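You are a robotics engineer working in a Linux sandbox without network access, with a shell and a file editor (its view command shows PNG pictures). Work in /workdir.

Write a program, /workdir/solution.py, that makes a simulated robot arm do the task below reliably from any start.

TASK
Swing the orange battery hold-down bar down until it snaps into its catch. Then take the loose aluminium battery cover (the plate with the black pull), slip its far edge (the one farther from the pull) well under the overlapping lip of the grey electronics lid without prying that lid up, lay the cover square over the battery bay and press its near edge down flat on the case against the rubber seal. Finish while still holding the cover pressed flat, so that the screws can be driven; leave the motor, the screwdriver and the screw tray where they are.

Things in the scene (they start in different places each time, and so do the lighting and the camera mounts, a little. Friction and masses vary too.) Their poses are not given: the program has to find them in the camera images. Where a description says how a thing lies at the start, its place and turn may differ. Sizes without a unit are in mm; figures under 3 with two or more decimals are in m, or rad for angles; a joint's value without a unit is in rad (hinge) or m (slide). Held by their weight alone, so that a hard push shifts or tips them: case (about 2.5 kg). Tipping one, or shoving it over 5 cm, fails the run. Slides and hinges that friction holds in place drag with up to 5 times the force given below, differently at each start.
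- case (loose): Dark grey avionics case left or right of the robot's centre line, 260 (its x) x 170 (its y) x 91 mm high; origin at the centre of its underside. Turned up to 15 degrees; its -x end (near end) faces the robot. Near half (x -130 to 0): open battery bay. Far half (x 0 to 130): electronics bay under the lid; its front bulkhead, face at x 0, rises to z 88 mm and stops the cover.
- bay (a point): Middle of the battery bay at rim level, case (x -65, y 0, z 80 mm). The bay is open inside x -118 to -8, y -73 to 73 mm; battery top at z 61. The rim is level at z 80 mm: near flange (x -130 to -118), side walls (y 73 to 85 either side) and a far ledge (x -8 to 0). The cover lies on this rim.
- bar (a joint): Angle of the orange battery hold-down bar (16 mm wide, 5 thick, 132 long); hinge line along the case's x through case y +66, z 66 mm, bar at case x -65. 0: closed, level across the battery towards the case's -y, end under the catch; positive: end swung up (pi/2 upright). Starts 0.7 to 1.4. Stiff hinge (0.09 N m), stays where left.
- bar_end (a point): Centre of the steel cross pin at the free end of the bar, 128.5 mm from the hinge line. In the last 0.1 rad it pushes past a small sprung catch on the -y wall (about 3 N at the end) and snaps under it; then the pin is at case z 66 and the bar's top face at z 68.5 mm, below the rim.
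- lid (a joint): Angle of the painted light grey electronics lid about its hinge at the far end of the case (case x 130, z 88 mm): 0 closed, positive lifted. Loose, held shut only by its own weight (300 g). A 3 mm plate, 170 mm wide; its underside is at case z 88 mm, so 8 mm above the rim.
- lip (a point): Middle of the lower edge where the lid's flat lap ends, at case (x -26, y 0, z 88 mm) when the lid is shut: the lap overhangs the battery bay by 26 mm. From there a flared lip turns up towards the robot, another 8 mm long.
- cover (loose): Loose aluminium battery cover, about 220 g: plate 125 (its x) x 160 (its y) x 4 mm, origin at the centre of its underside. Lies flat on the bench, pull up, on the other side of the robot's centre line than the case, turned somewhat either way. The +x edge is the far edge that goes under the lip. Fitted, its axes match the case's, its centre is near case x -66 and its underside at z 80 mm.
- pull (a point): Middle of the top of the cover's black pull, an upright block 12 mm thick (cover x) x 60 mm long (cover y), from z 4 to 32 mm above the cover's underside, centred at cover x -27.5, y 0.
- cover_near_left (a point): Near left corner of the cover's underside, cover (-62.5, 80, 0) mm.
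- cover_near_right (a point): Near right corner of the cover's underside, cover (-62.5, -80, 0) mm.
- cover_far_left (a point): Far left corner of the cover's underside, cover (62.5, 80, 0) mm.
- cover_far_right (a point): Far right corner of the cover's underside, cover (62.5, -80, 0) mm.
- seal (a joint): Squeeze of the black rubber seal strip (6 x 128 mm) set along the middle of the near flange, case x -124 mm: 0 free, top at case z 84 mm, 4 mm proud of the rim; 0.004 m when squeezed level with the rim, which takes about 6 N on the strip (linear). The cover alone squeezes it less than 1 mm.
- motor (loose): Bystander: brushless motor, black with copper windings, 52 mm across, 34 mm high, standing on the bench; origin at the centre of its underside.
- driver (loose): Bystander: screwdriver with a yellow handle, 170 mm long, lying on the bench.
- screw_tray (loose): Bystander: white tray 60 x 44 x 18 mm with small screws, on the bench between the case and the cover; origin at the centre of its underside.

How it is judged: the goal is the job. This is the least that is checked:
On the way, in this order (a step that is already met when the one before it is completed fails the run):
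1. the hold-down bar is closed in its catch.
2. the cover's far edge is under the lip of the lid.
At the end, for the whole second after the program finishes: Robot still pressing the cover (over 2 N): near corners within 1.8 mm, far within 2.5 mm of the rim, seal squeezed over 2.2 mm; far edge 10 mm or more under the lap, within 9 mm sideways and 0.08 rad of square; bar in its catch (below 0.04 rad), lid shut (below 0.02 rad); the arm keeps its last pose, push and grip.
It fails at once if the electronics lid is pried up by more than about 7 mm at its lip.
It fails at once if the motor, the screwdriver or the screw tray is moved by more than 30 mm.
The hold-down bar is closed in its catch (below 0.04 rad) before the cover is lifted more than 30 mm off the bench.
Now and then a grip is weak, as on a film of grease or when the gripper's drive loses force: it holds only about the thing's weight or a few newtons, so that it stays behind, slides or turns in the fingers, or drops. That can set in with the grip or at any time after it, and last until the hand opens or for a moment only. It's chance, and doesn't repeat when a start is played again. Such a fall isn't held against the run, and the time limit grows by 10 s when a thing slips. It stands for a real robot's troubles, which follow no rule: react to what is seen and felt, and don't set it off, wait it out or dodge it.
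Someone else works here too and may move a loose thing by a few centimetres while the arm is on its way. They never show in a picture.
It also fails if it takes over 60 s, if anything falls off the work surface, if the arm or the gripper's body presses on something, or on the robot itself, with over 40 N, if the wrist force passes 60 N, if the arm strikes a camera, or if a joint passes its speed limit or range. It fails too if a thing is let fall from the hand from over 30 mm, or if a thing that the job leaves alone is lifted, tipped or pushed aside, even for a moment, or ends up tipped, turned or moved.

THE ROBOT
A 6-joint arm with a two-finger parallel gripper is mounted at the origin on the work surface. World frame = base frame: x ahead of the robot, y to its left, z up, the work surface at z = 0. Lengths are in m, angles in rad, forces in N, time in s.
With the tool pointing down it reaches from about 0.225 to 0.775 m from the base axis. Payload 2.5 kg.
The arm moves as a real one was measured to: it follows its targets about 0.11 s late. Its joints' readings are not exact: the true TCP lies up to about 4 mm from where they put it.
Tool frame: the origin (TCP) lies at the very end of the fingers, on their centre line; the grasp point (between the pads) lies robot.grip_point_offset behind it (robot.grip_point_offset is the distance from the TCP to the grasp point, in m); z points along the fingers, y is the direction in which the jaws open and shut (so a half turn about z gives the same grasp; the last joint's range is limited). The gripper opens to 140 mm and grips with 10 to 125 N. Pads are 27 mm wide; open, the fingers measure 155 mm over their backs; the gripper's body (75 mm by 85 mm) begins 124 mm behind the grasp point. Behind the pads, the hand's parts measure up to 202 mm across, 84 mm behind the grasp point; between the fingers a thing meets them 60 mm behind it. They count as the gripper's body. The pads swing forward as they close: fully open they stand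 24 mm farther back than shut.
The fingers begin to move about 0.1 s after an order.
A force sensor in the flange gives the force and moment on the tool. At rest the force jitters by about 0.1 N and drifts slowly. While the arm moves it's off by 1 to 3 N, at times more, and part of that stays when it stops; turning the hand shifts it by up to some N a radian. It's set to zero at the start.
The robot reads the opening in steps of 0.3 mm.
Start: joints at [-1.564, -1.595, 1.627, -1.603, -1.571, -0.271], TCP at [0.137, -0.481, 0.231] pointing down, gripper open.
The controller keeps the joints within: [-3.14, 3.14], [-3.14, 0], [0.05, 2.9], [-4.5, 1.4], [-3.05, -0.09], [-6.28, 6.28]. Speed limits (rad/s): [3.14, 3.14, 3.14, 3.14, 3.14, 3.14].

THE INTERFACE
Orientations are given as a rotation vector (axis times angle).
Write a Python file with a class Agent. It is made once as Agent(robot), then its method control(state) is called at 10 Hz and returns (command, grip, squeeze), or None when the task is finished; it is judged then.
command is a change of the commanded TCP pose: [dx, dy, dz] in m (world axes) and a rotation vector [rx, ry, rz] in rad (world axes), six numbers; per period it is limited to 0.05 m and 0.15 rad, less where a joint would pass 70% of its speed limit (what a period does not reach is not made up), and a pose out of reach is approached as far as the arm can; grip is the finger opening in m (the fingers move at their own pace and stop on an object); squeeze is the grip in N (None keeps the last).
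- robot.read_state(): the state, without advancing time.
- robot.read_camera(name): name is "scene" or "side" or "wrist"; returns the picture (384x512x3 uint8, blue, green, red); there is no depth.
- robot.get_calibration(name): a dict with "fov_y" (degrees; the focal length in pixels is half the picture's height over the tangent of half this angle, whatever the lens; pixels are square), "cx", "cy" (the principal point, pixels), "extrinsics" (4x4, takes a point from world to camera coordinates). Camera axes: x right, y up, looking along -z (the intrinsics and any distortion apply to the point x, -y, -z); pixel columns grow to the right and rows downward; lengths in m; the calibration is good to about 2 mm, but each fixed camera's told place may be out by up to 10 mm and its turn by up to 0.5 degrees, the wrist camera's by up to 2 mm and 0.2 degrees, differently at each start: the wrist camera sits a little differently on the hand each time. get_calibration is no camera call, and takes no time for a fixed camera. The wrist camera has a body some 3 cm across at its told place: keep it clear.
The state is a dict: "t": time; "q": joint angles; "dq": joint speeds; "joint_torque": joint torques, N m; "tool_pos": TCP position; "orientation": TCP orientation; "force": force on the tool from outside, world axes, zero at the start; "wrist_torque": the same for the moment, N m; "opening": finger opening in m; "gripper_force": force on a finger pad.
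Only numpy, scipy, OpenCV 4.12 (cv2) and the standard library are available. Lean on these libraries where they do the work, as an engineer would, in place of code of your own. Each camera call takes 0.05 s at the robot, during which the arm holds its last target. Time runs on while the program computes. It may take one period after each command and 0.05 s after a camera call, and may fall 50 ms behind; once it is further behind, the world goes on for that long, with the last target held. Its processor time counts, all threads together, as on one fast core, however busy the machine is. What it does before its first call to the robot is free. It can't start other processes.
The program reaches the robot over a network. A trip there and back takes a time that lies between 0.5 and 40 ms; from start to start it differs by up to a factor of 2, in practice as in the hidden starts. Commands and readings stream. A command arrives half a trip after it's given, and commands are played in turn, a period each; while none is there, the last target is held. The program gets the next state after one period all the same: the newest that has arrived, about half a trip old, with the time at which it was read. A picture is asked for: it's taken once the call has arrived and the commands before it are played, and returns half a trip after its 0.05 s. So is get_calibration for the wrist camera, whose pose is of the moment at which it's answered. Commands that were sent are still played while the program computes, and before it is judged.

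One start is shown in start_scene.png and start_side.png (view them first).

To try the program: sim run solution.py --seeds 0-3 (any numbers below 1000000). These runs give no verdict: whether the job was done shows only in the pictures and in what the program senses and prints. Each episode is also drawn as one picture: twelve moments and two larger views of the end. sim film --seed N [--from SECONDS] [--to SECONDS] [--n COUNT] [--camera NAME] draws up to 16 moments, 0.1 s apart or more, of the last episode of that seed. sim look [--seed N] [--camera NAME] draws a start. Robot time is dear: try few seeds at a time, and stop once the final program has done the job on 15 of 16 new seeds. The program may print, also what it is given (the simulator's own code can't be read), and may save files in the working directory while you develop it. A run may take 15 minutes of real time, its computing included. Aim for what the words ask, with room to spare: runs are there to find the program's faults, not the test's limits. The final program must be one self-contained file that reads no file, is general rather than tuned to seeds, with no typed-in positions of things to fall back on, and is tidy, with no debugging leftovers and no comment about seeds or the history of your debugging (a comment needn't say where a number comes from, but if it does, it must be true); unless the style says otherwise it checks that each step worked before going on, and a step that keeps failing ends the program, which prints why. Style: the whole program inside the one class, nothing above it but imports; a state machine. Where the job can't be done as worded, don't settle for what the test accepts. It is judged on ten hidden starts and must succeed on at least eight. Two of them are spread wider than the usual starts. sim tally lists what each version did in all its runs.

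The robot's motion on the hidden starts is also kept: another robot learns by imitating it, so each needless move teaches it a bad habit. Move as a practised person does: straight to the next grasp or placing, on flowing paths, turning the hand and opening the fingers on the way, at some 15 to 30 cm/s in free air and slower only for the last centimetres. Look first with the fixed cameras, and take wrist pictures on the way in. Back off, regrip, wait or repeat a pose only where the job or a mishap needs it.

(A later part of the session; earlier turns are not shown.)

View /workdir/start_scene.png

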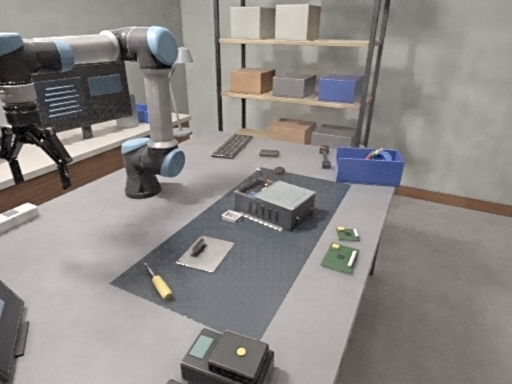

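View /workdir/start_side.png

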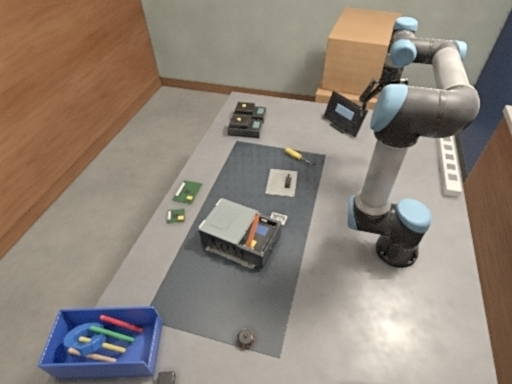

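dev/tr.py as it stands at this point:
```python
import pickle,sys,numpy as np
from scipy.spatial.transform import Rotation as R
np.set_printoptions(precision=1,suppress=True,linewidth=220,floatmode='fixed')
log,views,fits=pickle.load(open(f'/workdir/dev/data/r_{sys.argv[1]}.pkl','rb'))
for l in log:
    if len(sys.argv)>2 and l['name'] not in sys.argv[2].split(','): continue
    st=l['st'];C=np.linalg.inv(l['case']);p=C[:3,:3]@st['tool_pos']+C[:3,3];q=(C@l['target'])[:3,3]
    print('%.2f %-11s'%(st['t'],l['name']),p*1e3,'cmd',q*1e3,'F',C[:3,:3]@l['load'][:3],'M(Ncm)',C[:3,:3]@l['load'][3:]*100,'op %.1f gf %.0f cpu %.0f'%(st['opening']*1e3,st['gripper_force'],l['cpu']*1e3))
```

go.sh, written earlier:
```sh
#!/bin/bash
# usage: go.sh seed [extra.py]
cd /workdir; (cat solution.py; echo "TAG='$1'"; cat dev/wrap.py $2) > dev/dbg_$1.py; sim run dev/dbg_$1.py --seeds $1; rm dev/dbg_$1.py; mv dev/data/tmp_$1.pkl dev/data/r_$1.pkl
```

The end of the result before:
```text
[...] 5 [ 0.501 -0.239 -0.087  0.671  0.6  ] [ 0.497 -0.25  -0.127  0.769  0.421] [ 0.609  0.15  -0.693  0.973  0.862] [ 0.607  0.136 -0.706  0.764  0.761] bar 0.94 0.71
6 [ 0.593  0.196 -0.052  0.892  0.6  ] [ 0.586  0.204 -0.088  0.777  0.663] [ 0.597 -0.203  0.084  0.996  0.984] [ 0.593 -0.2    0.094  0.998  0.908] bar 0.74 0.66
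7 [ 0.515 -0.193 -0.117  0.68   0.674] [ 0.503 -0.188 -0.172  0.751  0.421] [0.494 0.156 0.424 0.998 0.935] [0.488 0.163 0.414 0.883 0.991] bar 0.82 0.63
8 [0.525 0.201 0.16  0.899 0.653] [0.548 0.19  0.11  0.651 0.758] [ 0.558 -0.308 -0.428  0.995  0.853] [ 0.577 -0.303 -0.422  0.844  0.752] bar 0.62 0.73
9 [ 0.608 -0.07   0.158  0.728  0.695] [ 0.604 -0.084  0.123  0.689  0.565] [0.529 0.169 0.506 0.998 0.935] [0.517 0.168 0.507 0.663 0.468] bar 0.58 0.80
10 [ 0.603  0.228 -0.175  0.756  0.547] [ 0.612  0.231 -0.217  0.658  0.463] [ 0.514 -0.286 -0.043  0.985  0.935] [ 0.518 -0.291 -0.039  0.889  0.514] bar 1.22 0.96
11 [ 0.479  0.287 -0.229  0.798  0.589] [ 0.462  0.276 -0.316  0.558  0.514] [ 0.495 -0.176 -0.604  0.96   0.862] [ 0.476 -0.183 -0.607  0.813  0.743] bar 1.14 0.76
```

```bash
cd /workdir; cat > dev/touch.py <<'E'
def _grasp(self):
    yield from self.glide([self.grasp_pose(0.024), self.grasp_pose(0.002)], 0.09)
    self.grip=.016
    yield from self.hold(4); self.tare()
    while self.load()[2]<5: yield self.nudge([0,0,-.0005])
    print('plate contact: tip above cover fit %.1f, opening %.1f'%((self.state['tool_pos'][2]-self.cover[2,3])*1e3,self.state['opening']*1e3))
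    yield from self.glide([self.grasp_pose(0.03)],.1)
    return (yield from _Base.grasp(self))
Agent.grasp=_grasp
E
for s in 3 4 5; do dev/go.sh $s dev/touch.py > dev/out_$s.txt & done; wait; cat dev/out_[345].txt; for s in 3 4 5; do python3 dev/tr.py $s close_bar,reach_cover | awk '/close_bar/{a[NR]=$0;n=NR} END{for(i=n-5;i<=n;i++)print a[i]}'; python3 dev/tr.py $s grasp | tail -24 | cut -c1-110; done
```

```text
seed 3: ran (17.03 s, 0.12 s of it while the program computed)
  peaks (forces smoothed over 0.04 s; joint_speed as a share of its limit): {'wrist_N': 27.24, 'joint_speed': 0.27}; upsets: ['cover was moved 25 mm at 5.8 s']
  printed:
       0.00 v0 fit case [ 552.  -142.4    0. ] [0.    0.    0.065] sup 0.62 
       0.00 v0 fit cover [601.1 123.    0. ] [ 0.     0.    -0.234] sup 0.84 
       0.00 v0 fit case [ 552.  -142.3    0. ] [0.    0.    0.066] sup 0.61 
       0.00 v1 fit case [ 553.2 -144.2    0. ] [0.    0.    0.034] sup 0.65 
       bar 0.94
    0.00 -> reach_bar
       2.60 v2 fit case [ 549.2 -137.1   -2.2] [0.    0.    0.047] sup 0.74 
       bar 1.02
       3.18 v3 fit case [ 549.8 -137.7   -2.2] [0.    0.    0.053] sup 0.67 
    3.18 -> close_bar
    4.96 -> reach_cover
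       6.84 v5 fit cover [584.2 149.6  -3.4] [ 0.     0.    -0.232] sup 1.00 
    6.84 -> descend
       7.42 v6 fit cover [584.7 149.8  -4.6] [ 0.     0.    -0.233] sup 1.00 
    7.42 -> grasp
    plate contact: tip above cover fit 5.9, opening 15.9
       11.10 v7 fit cover [584.8 150.2  -5.2] [ 0.     0.    -0.233] sup 1.00 
    11.10 -> lift
       11.57 v8 fit cover [584.3 150.1  15.4] [-0.001  0.002 -0.233] sup 1.00 ('held', array([-0.1, -0. ,  0.3]), array([-0.001,  0.   ,  0.   ]))
    11.57 -> carry
       13.46 v9 fit cover [ 431.5 -140.   108.3] [0.002 0.065 0.054] sup 0.98 ('held', array([-0.1,  0.1,  0.9]), array([0.004, 0.   , 0.002]))
       13.46 v9 fit case [ 550.2 -136.1   -2.2] [0.    0.    0.045] sup 0.83 
    13.46 -> insert
    14.74 -> press
       15.64 v10 fit cover [ 484.4 -138.9   76.8] [-0.001 -0.001  0.045] sup 1.00 ('held', array([-0.1,  0.2,  1.5]), array([0., 0., 0.]))
    Done: the bar is latched and the cover is held flat under the lip.
    15.64 -> None
seed 3 drawn, picture: /workdir/pics/film_20_3.png
1 run
seed 4: ran (18.16 s, 0.18 s of it while the program computed)
  peaks (forces smoothed over 0.04 s; joint_speed as a share of its limit): {'wrist_N': 22.18, 'joint_speed': 0.32}
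  printed:
       0.00 v0 fit case [619.9 132.    0. ] [ 0.     0.    -0.211] sup 0.47 
       0.00 v0 fit cover [ 537.9 -192.5    0. ] [ 0.     0.    -0.236] sup 0.97 
       0.00 v0 fit case [619.9 132.    0. ] [ 0.     0.    -0.211] sup 0.47 
       0.00 v1 fit case [613.5 137.8   0. ] [ 0.     0.    -0.258] sup 0.42 
       bar 1.06
    0.00 -> reach_bar
       3.78 v2 fit case [628.1 127.6  -4. ] [ 0.     0.    -0.212] sup 0.82 
       bar 1.05
       4.38 v3 fit case [628.5 127.5  -4. ] [ 0.    0.   -0.21] sup 0.58 
    4.38 -> close_bar
    5.97 -> reach_cover
       7.87 v5 fit cover [ 541.4 -196.8   -6.9] [ 0.     0.    -0.236] sup 1.00 
    7.87 -> descend
       8.47 v6 fit cover [ 541.3 -197.6   -5.8] [ 0.     0.    -0.234] sup 1.00 
    8.47 -> grasp
    plate contact: tip above cover fit 7.2, opening 15.9
       11.86 v7 fit cover [ 541.1 -198.1   -7.6] [ 0.     0.    -0.232] sup 1.00 
    11.86 -> lift
       12.35 v8 fit cover [ 540.7 -197.8   12.4] [ 0.009  0.001 -0.231] sup 1.00 ('held', array([-0. , -0. ,  0.5]), array([ 0.008, -0.   ,  0.   ]))
    12.35 -> carry
       14.24 v9 fit cover [511.  148.  106.7] [ 0.026  0.063 -0.204] sup 1.00 ('held', array([-0.3,  0.2,  1.4]), array([ 0.019, -0.   ,  0.006]))
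       14.24 v9 fit case [627.6 127.9  -4. ] [ 0.     0.    -0.212] sup 0.67 
    14.24 -> insert
    15.54 -> press
       16.74 v10 fit cover [563.1 141.6  74. ] [-0.    -0.001 -0.21 ] sup 1.00 ('held', array([-0.1, -0.2,  1.5]), array([-0.   , -0.   ,  0.002]))
    Done: the bar is latched and the cover is held flat under the lip.
    16.74 -> None
seed 4 drawn, picture: /workdir/pics/film_22_4.png
1 run
seed 5: ran (17.42 s, 0.17 s of it while the program computed)
  peaks (forces smoothed over 0.04 s; joint_speed as a share of its limit): {'wrist_N': 24.33, 'joint_speed': 0.32}
  printed:
       0.00 v0 fit case [ 501.  -239.4    0. ] [ 0.     0.    -0.086] sup 0.61 
       0.00 v0 fit cover [608.8 149.8   0. ] [ 0.     0.    -0.694] sup 0.86 
       0.00 v0 fit case [ 501.  -239.3    0. ] [ 0.     0.    -0.086] sup 0.61 
       0.00 v1 fit case [ 497.7 -250.     0. ] [ 0.     0.    -0.127] sup 0.44 
       bar 0.94
    0.00 -> reach_bar
       2.35 v2 fit case [ 498.4 -247.6   -2.9] [ 0.     0.    -0.108] sup 0.81 
       bar 1.02
       2.93 v3 fit case [ 498.9 -247.4   -2.9] [ 0.     0.    -0.109] sup 0.78 
    2.93 -> close_bar
    4.62 -> reach_cover
       7.10 v5 fit cover [606.8 144.3  -6.3] [ 0.     0.    -0.693] sup 1.00 
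    7.10 -> descend
       7.69 v6 fit cover [607.4 144.8  -5.7] [ 0.     0.    -0.691] sup 1.00 
    7.69 -> grasp
    plate contact: tip above cover fit 6.9, opening 15.9
       11.07 v7 fit cover [607.2 145.6  -6.6] [ 0.     0.    -0.691] sup 1.00 
    11.07 -> lift
       11.56 v8 fit cover [606.7 145.5  12.6] [-0.007  0.004 -0.692] sup 1.00 ('held', array([ 0. , -0.1, -0.1]), array([-0.006, -0.   , -0.001]))
    11.56 -> carry
       13.84 v9 fit cover [ 382.  -229.8  105.8] [ 0.001  0.065 -0.112] sup 1.00 ('held', array([ 0.3, -0. , -0.8]), array([-0.003,  0.   , -0.001]))
       13.84 v9 fit case [ 498.6 -245.6   -2.9] [ 0.     0.    -0.113] sup 0.67 
    13.84 -> insert
    15.12 -> press
       16.02 v10 fit cover [ 433.5 -238.1   73.7] [-0.001 -0.001 -0.113] sup 1.00 ('held', array([ 0.1,  0.3, -0.5]), array([ 0.   ,  0.   , -0.001]))
    Done: the bar is latched and the cover is held flat under the lip.
    16.02 -> None
seed 5 drawn, picture: /workdir/pics/film_21_5.png
1 run
4.36 close_bar   [-65.3 -25.0  73.5] cmd [-65.0 -25.4  70.0] F [-3.7  0.6  5.0] M(Ncm) [ 63.5 122.7  -5.8] op 0.0 gf 2 cpu 0
4.46 close_bar   [-65.3 -25.2  71.3] cmd [-65.0 -25.4  69.2] F [-3.5  0.8  4.1] M(Ncm) [37.8 81.5 -3.5] op 0.0 gf 1 cpu 1
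4.56 close_bar   [-65.2 -25.3  70.3] cmd [-65.0 -25.4  68.4] F [-2.6  0.6  3.3] M(Ncm) [26.1 69.5 -3.2] op 0.0 gf 1 cpu 0
4.66 close_bar   [-65.1 -25.4  69.5] cmd [-65.0 -25.4  67.6] F [-2.3  0.7  3.5] M(Ncm) [20.5 62.7 -2.1] op 0.0 gf 1 cpu 0
4.76 close_bar   [-65.1 -25.4  68.8] cmd [-65.0 -25.4  66.8] F [-3.1  1.5  5.0] M(Ncm) [33.9 88.7 -1.4] op 0.0 gf 2 cpu 0
4.86 close_bar   [-65.1 -25.4  68.1] cmd [-65.0 -25.4  66.0] F [-4.0  2.2 10.2] M(Ncm) [ 66.9 123.4  -0.3] op 0.0 gf 4 cpu 0
8.70 grasp       [ 23.8 293.0   8.7] cmd [ 23.8 293.0   7.6] F [-0.0  0.3 -0.2] M(Ncm) [-0.6  0.8 -0.1] op 15.
8.80 grasp       [ 23.8 293.0   8.2] cmd [ 23.8 293.0   7.1] F [-0.1  0.8  0.0] M(Ncm) [-0.8  0.8  0.7] op 15.
8.90 grasp       [ 23.8 293.0   7.7] cmd [ 23.8 293.0   6.6] F [-0.0  0.6 -0.3] M(Ncm) [-1.1  1.7 -0.2] op 15.
9.00 grasp       [ 23.8 293.0   7.2] cmd [ 23.8 293.0   6.1] F [ 0.7  0.4 -0.2] M(Ncm) [-1.6  1.5  0.3] op 15.
9.10 grasp       [ 23.8 293.0   6.7] cmd [ 23.8 293.0   5.6] F [ 0.4  0.9 -0.1] M(Ncm) [-1.5  1.4  0.1] op 15.
9.20 grasp       [ 23.8 293.0   6.2] cmd [ 23.8 293.0   5.1] F [-0.1  0.5 -0.3] M(Ncm) [-0.6  1.3  0.0] op 15.
9.30 grasp       [ 23.8 293.0   5.7] cmd [ 23.8 293.0   4.6] F [-0.3  0.8  0.5] M(Ncm) [-1.8  0.6 -0.8] op 15.
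9.40 grasp       [ 23.8 293.0   5.2] cmd [ 23.8 293.0   4.1] F [-0.4  0.5  0.1] M(Ncm) [-1.3  2.5 -0.2] op 15.
9.50 grasp       [ 23.8 293.0   4.7] cmd [ 23.8 293.0   3.6] F [-0.1  0.2  0.4] M(Ncm) [-2.4  2.2  1.0] op 15.
9.60 grasp       [ 23.8 293.0   4.2] cmd [ 23.8 293.0   3.1] F [-0.4  0.4  0.4] M(Ncm) [-2.1  2.5  0.3] op 15.
9.70 grasp       [ 23.8 293.0   3.7] cmd [ 23.8 293.0   2.6] F [-0.6  0.5  0.3] M(Ncm) [-2.2  1.3  0.5] op 15.
9.80 grasp       [ 24.0 293.0   3.5] cmd [ 23.8 293.0   5.2] F [-2.0  0.4  7.9] M(Ncm) [-1.9 76.8  0.4] op 15.
9.90 grasp       [ 24.1 293.0   3.5] cmd [ 23.8 293.0  12.0] F [-0.6  0.6  4.5] M(Ncm) [ 3.1 25.1 -1.2] op 15.
10.00 grasp       [ 23.7 293.0   4.9] cmd [ 23.8 293.0  20.5] F [ 0.1  0.5 -1.0] M(Ncm) [-1.2  2.2  0.1] op 15
10.10 grasp       [ 23.7 293.0  10.4] cmd [ 23.8 293.0  29.0] F [ 0.9  0.9 -1.0] M(Ncm) [-1.0  0.4  1.0] op 15
10.20 grasp       [ 23.8 293.0  18.3] cmd [ 23.8 293.0  35.4] F [-0.3  0.2 -0.3] M(Ncm) [-1.5  0.2  1.2] op 15
10.30 grasp       [ 23.9 293.0  26.6] cmd [ 23.8 293.0  37.6] F [-0.4 -0.3  0.4] M(Ncm) [-1.4  1.1  0.3] op 15
10.40 grasp       [ 23.9 293.0  33.4] cmd [ 23.8 293.0  33.2] F [0.0 0.0 0.0] M(Ncm) [-0.6  0.0  0.3] op 15.9 
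10.50 grasp       [ 24.0 293.0  36.4] cmd [ 23.8 293.0  25.2] F [-0.6 -0.5  2.0] M(Ncm) [-1.4  0.7 -0.5] op 15
10.60 grasp       [ 24.1 293.0  33.9] cmd [ 23.8 293.0  17.1] F [-0.1 -0.5  1.1] M(Ncm) [-1.2  0.6 -0.2] op 15
10.70 grasp       [ 23.9 293.0  27.2] cmd [ 23.8 293.0  10.0] F [ 0.6 -1.1  0.6] M(Ncm) [-2.1  1.4  0.4] op 15
10.80 grasp       [ 23.8 293.0  19.3] cmd [ 23.8 293.0   7.6] F [-0.2 -0.4  0.9] M(Ncm) [-1.8  2.0 -0.0] op 15
10.90 grasp       [ 23.7 293.0  12.2] cmd [ 23.8 293.0   7.6] F [-0.2 -1.0  0.1] M(Ncm) [-3.5  2.1  0.6] op 15
11.00 grasp       [ 23.6 293.0   8.5] cmd [ 23.8 293.0   7.6] F [ 0.8 -0.7  0.2] M(Ncm) [-2.1  1.4 -0.2] op 15
5.37 close_bar   [-65.1 -21.4  92.2] cmd [-65.0 -25.4  71.6] F [-2.7  2.6  2.3] M(Ncm) [74.4 56.1 -2.9] op 0.0 gf 1 cpu 0
5.47 close_bar   [-65.1 -23.7  81.1] cmd [-65.0 -25.4  70.8] F [-0.8  2.1  2.1] M(Ncm) [78.1 26.8 -1.9] op 0.0 gf 1 cpu 0
5.57 close_bar   [-65.1 -24.6  74.3] cmd [-65.0 -25.4  70.0] F [-0.3  2.8  2.3] M(Ncm) [73.6 18.5 -1.1] op 0.0 gf 1 cpu 0
5.67 close_bar   [-65.1 -25.3  71.5] cmd [-65.0 -25.4  69.2] F [-0.0 -0.0  0.6] M(Ncm) [ 3.6  2.4 -0.5] op 0.0 gf 0 cpu 1
5.77 close_bar   [-65.0 -25.4  70.5] cmd [-65.0 -25.4  68.4] F [-1.0  0.2  2.6] M(Ncm) [-2.3 30.9 -1.6] op 0.0 gf 1 cpu 0
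5.87 close_bar   [-65.0 -25.4  69.7] cmd [-65.0 -25.4  67.6] F [-1.1 -0.4  4.8] M(Ncm) [-11.4  51.1  -0.9] op 0.0 gf 2 cpu 0
9.46 grasp       [ -44.8 -335.6   10.2] cmd [ -44.8 -335.6    9.7] F [0.0 0.0 0.0] M(Ncm) [ 5.5  1.7 -1.1] op 
9.56 grasp       [ -44.8 -335.6   10.2] cmd [ -44.8 -335.6    9.2] F [0.0 0.2 0.1] M(Ncm) [ 5.0  1.9 -0.9] op 
9.66 grasp       [ -44.8 -335.6    9.9] cmd [ -44.8 -335.6    8.7] F [0.8 0.2 0.2] M(Ncm) [ 5.5  1.8 -0.8] op 
9.76 grasp       [ -44.8 -335.6    9.4] cmd [ -44.8 -335.6    8.2] F [ 0.5 -0.0 -0.5] M(Ncm) [ 5.2  1.7 -0.6] 
9.86 grasp       [ -44.8 -335.6    8.9] cmd [ -44.8 -335.6    7.7] F [ 0.9 -0.1 -0.1] M(Ncm) [ 4.5  1.0 -2.2] 
9.96 grasp       [ -44.8 -335.6    8.4] cmd [ -44.8 -335.6    7.2] F [ 0.7 -0.2 -0.2] M(Ncm) [ 4.3  0.7 -1.1] 
10.06 grasp       [ -44.8 -335.6    7.9] cmd [ -44.8 -335.6    6.7] F [ 0.4  0.4 -0.6] M(Ncm) [ 4.5  1.4 -0.6]
10.16 grasp       [ -44.8 -335.6    7.4] cmd [ -44.8 -335.6    6.2] F [ 0.4  0.3 -0.4] M(Ncm) [ 4.3  2.4 -0.4]
10.26 grasp       [ -44.8 -335.6    6.9] cmd [ -44.8 -335.6    5.7] F [ 0.2  0.1 -0.3] M(Ncm) [ 4.2  1.8 -1.5]
10.36 grasp       [ -44.8 -335.6    6.4] cmd [ -44.8 -335.6    5.2] F [ 0.4  0.1 -0.7] M(Ncm) [ 3.7  2.3 -0.4]
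10.46 grasp       [ -44.8 -335.6    5.9] cmd [ -44.8 -335.6    4.7] F [-0.2 -0.0 -0.2] M(Ncm) [ 3.4  3.3 -1.1]
10.56 grasp       [ -44.8 -335.6    5.5] cmd [ -44.8 -335.6    4.2] F [-1.2  0.7  4.9] M(Ncm) [27.5 60.3 -0.3]
10.66 grasp       [ -44.5 -335.7    5.4] cmd [ -44.8 -335.6    7.7] F [-2.4  1.0 11.0] M(Ncm) [37.4 98.4 -0.7]
10.76 grasp       [ -44.3 -335.8    5.4] cmd [ -44.8 -335.6   16.6] F [-2.4  1.0 11.3] M(Ncm) [33.1 94.6  0.7]
10.86 grasp       [ -44.9 -335.6    6.7] cmd [ -44.8 -335.6   26.6] F [ 0.1  0.4 -1.6] M(Ncm) [4.3 5.1 0.1] op
10.96 grasp       [ -44.9 -335.5   13.1] cmd [ -44.8 -335.6   35.2] F [ 1.1  0.5 -1.2] M(Ncm) [ 5.0 -0.3 -1.5]
11.06 grasp       [ -44.8 -335.6   22.3] cmd [ -44.8 -335.6   38.2] F [ 0.1  1.0 -0.7] M(Ncm) [ 3.5  0.6 -0.9]
11.16 grasp       [ -44.7 -335.6   31.3] cmd [ -44.8 -335.6   33.2] F [0.0 0.0 0.0] M(Ncm) [ 4.9  1.2 -1.6] op
11.26 grasp       [ -44.5 -335.7   36.4] cmd [ -44.8 -335.6   25.3] F [-0.5  0.3  0.4] M(Ncm) [3.5 3.2 0.5] op
11.36 grasp       [ -44.5 -335.7   34.9] cmd [ -44.8 -335.6   17.4] F [-0.8 -0.1 -0.0] M(Ncm) [ 4.6  3.4 -0.1]
11.46 grasp       [ -44.6 -335.6   28.5] cmd [ -44.8 -335.6   10.6] F [ 0.4  0.2 -0.2] M(Ncm) [ 5.5  0.2 -0.5]
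11.56 grasp       [ -44.7 -335.6   20.8] cmd [ -44.8 -335.6    8.2] F [-0.4 -0.1 -1.2] M(Ncm) [ 3.8  1.9 -1.0]
11.66 grasp       [ -44.8 -335.6   13.7] cmd [ -44.8 -335.6    8.2] F [ 0.7  1.1 -1.7] M(Ncm) [ 5.2  1.3 -1.4]
11.76 grasp       [ -44.9 -335.5    9.5] cmd [ -44.8 -335.6    8.2] F [ 0.4  0.4 -1.4] M(Ncm) [ 4.5  0.8 -1.2]
4.02 close_bar   [-65.0 -24.1  80.0] cmd [-65.0 -25.4  70.8] F [-0.4  1.5  0.6] M(Ncm) [ 30.1 -11.7  -2.7] op -0.0 gf 0 cpu 2
4.12 close_bar   [-65.1 -24.8  73.8] cmd [-65.0 -25.4  70.0] F [-1.4  1.3  1.0] M(Ncm) [ 30.0 -11.9  -3.0] op -0.0 gf 1 cpu 0
4.22 close_bar   [-65.1 -25.3  71.3] cmd [-65.0 -25.4  69.2] F [-1.2 -0.2  0.4] M(Ncm) [-3.6 -6.4 -4.2] op -0.0 gf 0 cpu 0
4.32 close_bar   [-65.0 -25.4  70.3] cmd [-65.0 -25.4  68.4] F [-1.7 -0.1  0.2] M(Ncm) [-2.1 -6.6 -3.5] op -0.0 gf 0 cpu 0
4.42 close_bar   [-65.0 -25.4  69.5] cmd [-65.0 -25.4  67.6] F [-1.2  0.5  1.8] M(Ncm) [ 4.0 -4.1 -3.7] op 0.0 gf 0 cpu 0
4.52 close_bar   [-65.0 -25.4  68.8] cmd [-65.0 -25.4  66.8] F [-2.5  1.4  6.7] M(Ncm) [44.7 34.5 -1.9] op 0.0 gf 3 cpu 0
8.68 grasp       [ 42.3 416.8   9.2] cmd [ 42.3 416.8   8.7] F [0.0 0.0 0.0] M(Ncm) [ -3.6 -18.3  -2.5] op 15.
8.78 grasp       [ 42.3 416.8   9.2] cmd [ 42.3 416.8   8.2] F [ 0.1  0.1 -0.1] M(Ncm) [ -2.1 -17.3  -1.8] op 
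8.88 grasp       [ 42.3 416.8   8.8] cmd [ 42.3 416.8   7.7] F [-0.2  0.1  0.2] M(Ncm) [ -4.5 -17.3  -2.7] op 
8.97 grasp       [ 42.3 416.8   8.4] cmd [ 42.3 416.8   7.2] F [-0.4 -0.2 -0.2] M(Ncm) [ -5.6 -16.4  -3.1] op 
9.07 grasp       [ 42.3 416.8   7.8] cmd [ 42.3 416.8   6.7] F [-0.4 -0.2 -0.1] M(Ncm) [ -2.9 -16.2  -1.0] op 
9.18 grasp       [ 42.3 416.8   7.3] cmd [ 42.3 416.8   6.2] F [-0.2  0.4  0.1] M(Ncm) [ -3.3 -19.1  -0.3] op 
9.28 grasp       [ 42.3 416.8   6.9] cmd [ 42.3 416.8   5.7] F [-0.2 -0.1  0.5] M(Ncm) [ -3.0 -20.0  -1.0] op 
9.38 grasp       [ 42.3 416.8   6.4] cmd [ 42.3 416.8   5.2] F [-0.1  0.1  0.4] M(Ncm) [ -3.5 -19.0  -1.6] op 
9.47 grasp       [ 42.3 416.8   5.8] cmd [ 42.3 416.8   4.7] F [-0.7 -0.3  0.4] M(Ncm) [ -4.1 -18.4  -1.7] op 
9.57 grasp       [ 42.3 416.8   5.3] cmd [ 42.3 416.8   4.2] F [-0.5 -0.2  0.3] M(Ncm) [ -5.4 -17.9  -2.6] op 
9.68 grasp       [ 42.3 416.8   4.9] cmd [ 42.3 416.8   3.7] F [-0.4  0.2  0.5] M(Ncm) [ -2.6 -18.0  -1.1] op 
9.78 grasp       [ 42.3 416.8   4.4] cmd [ 42.3 416.8   3.2] F [-0.6 -0.2  0.4] M(Ncm) [ -2.7 -18.5  -1.5] op 
9.88 grasp       [ 42.4 416.8   4.1] cmd [ 42.3 416.8   6.7] F [-2.0 -0.0  6.3] M(Ncm) [-8.6 37.8  0.2] op 15.
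9.97 grasp       [ 42.6 416.9   4.1] cmd [ 42.3 416.8  15.6] F [-0.9  0.3  4.0] M(Ncm) [ 0.9  5.2 -2.7] op 15.
10.07 grasp       [ 42.2 416.8   5.9] cmd [ 42.3 416.8  25.6] F [-0.6 -0.6 -1.3] M(Ncm) [ -3.8 -14.2  -2.5] op
10.18 grasp       [ 42.2 416.8  12.7] cmd [ 42.3 416.8  34.2] F [-0.9 -0.3 -0.4] M(Ncm) [ -5.5 -11.2  -3.1] op
10.28 grasp       [ 42.3 416.8  22.1] cmd [ 42.3 416.8  37.2] F [-0.7 -0.7 -1.7] M(Ncm) [ -3.4 -14.9  -2.5] op
10.38 grasp       [ 42.5 416.8  30.9] cmd [ 42.3 416.8  32.2] F [0.0 0.0 0.0] M(Ncm) [ -2.9 -14.9  -3.0] op 15
10.47 grasp       [ 42.6 416.9  35.6] cmd [ 42.3 416.8  24.3] F [0.1 1.1 0.5] M(Ncm) [  0.5 -11.4   0.8] op 15
10.57 grasp       [ 42.6 416.9  33.5] cmd [ 42.3 416.8  16.3] F [ 0.3  0.2 -0.4] M(Ncm) [ -3.8 -13.8  -2.2] op
10.68 grasp       [ 42.5 416.8  26.9] cmd [ 42.3 416.8   9.5] F [0.1 0.5 0.1] M(Ncm) [ -2.8 -17.2  -0.3] op 15
10.78 grasp       [ 42.4 416.8  19.1] cmd [ 42.3 416.8   7.2] F [ 0.2  0.1 -0.1] M(Ncm) [ -4.0 -13.9  -2.8] op
10.88 grasp       [ 42.3 416.8  12.1] cmd [ 42.3 416.8   7.2] F [ 0.1 -0.1 -0.9] M(Ncm) [ -5.8 -16.0  -3.3] op
10.97 grasp       [ 42.2 416.8   8.3] cmd [ 42.3 416.8   7.2] F [ 0.4  0.7 -0.7] M(Ncm) [ -4.1 -15.7  -1.2] op
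```

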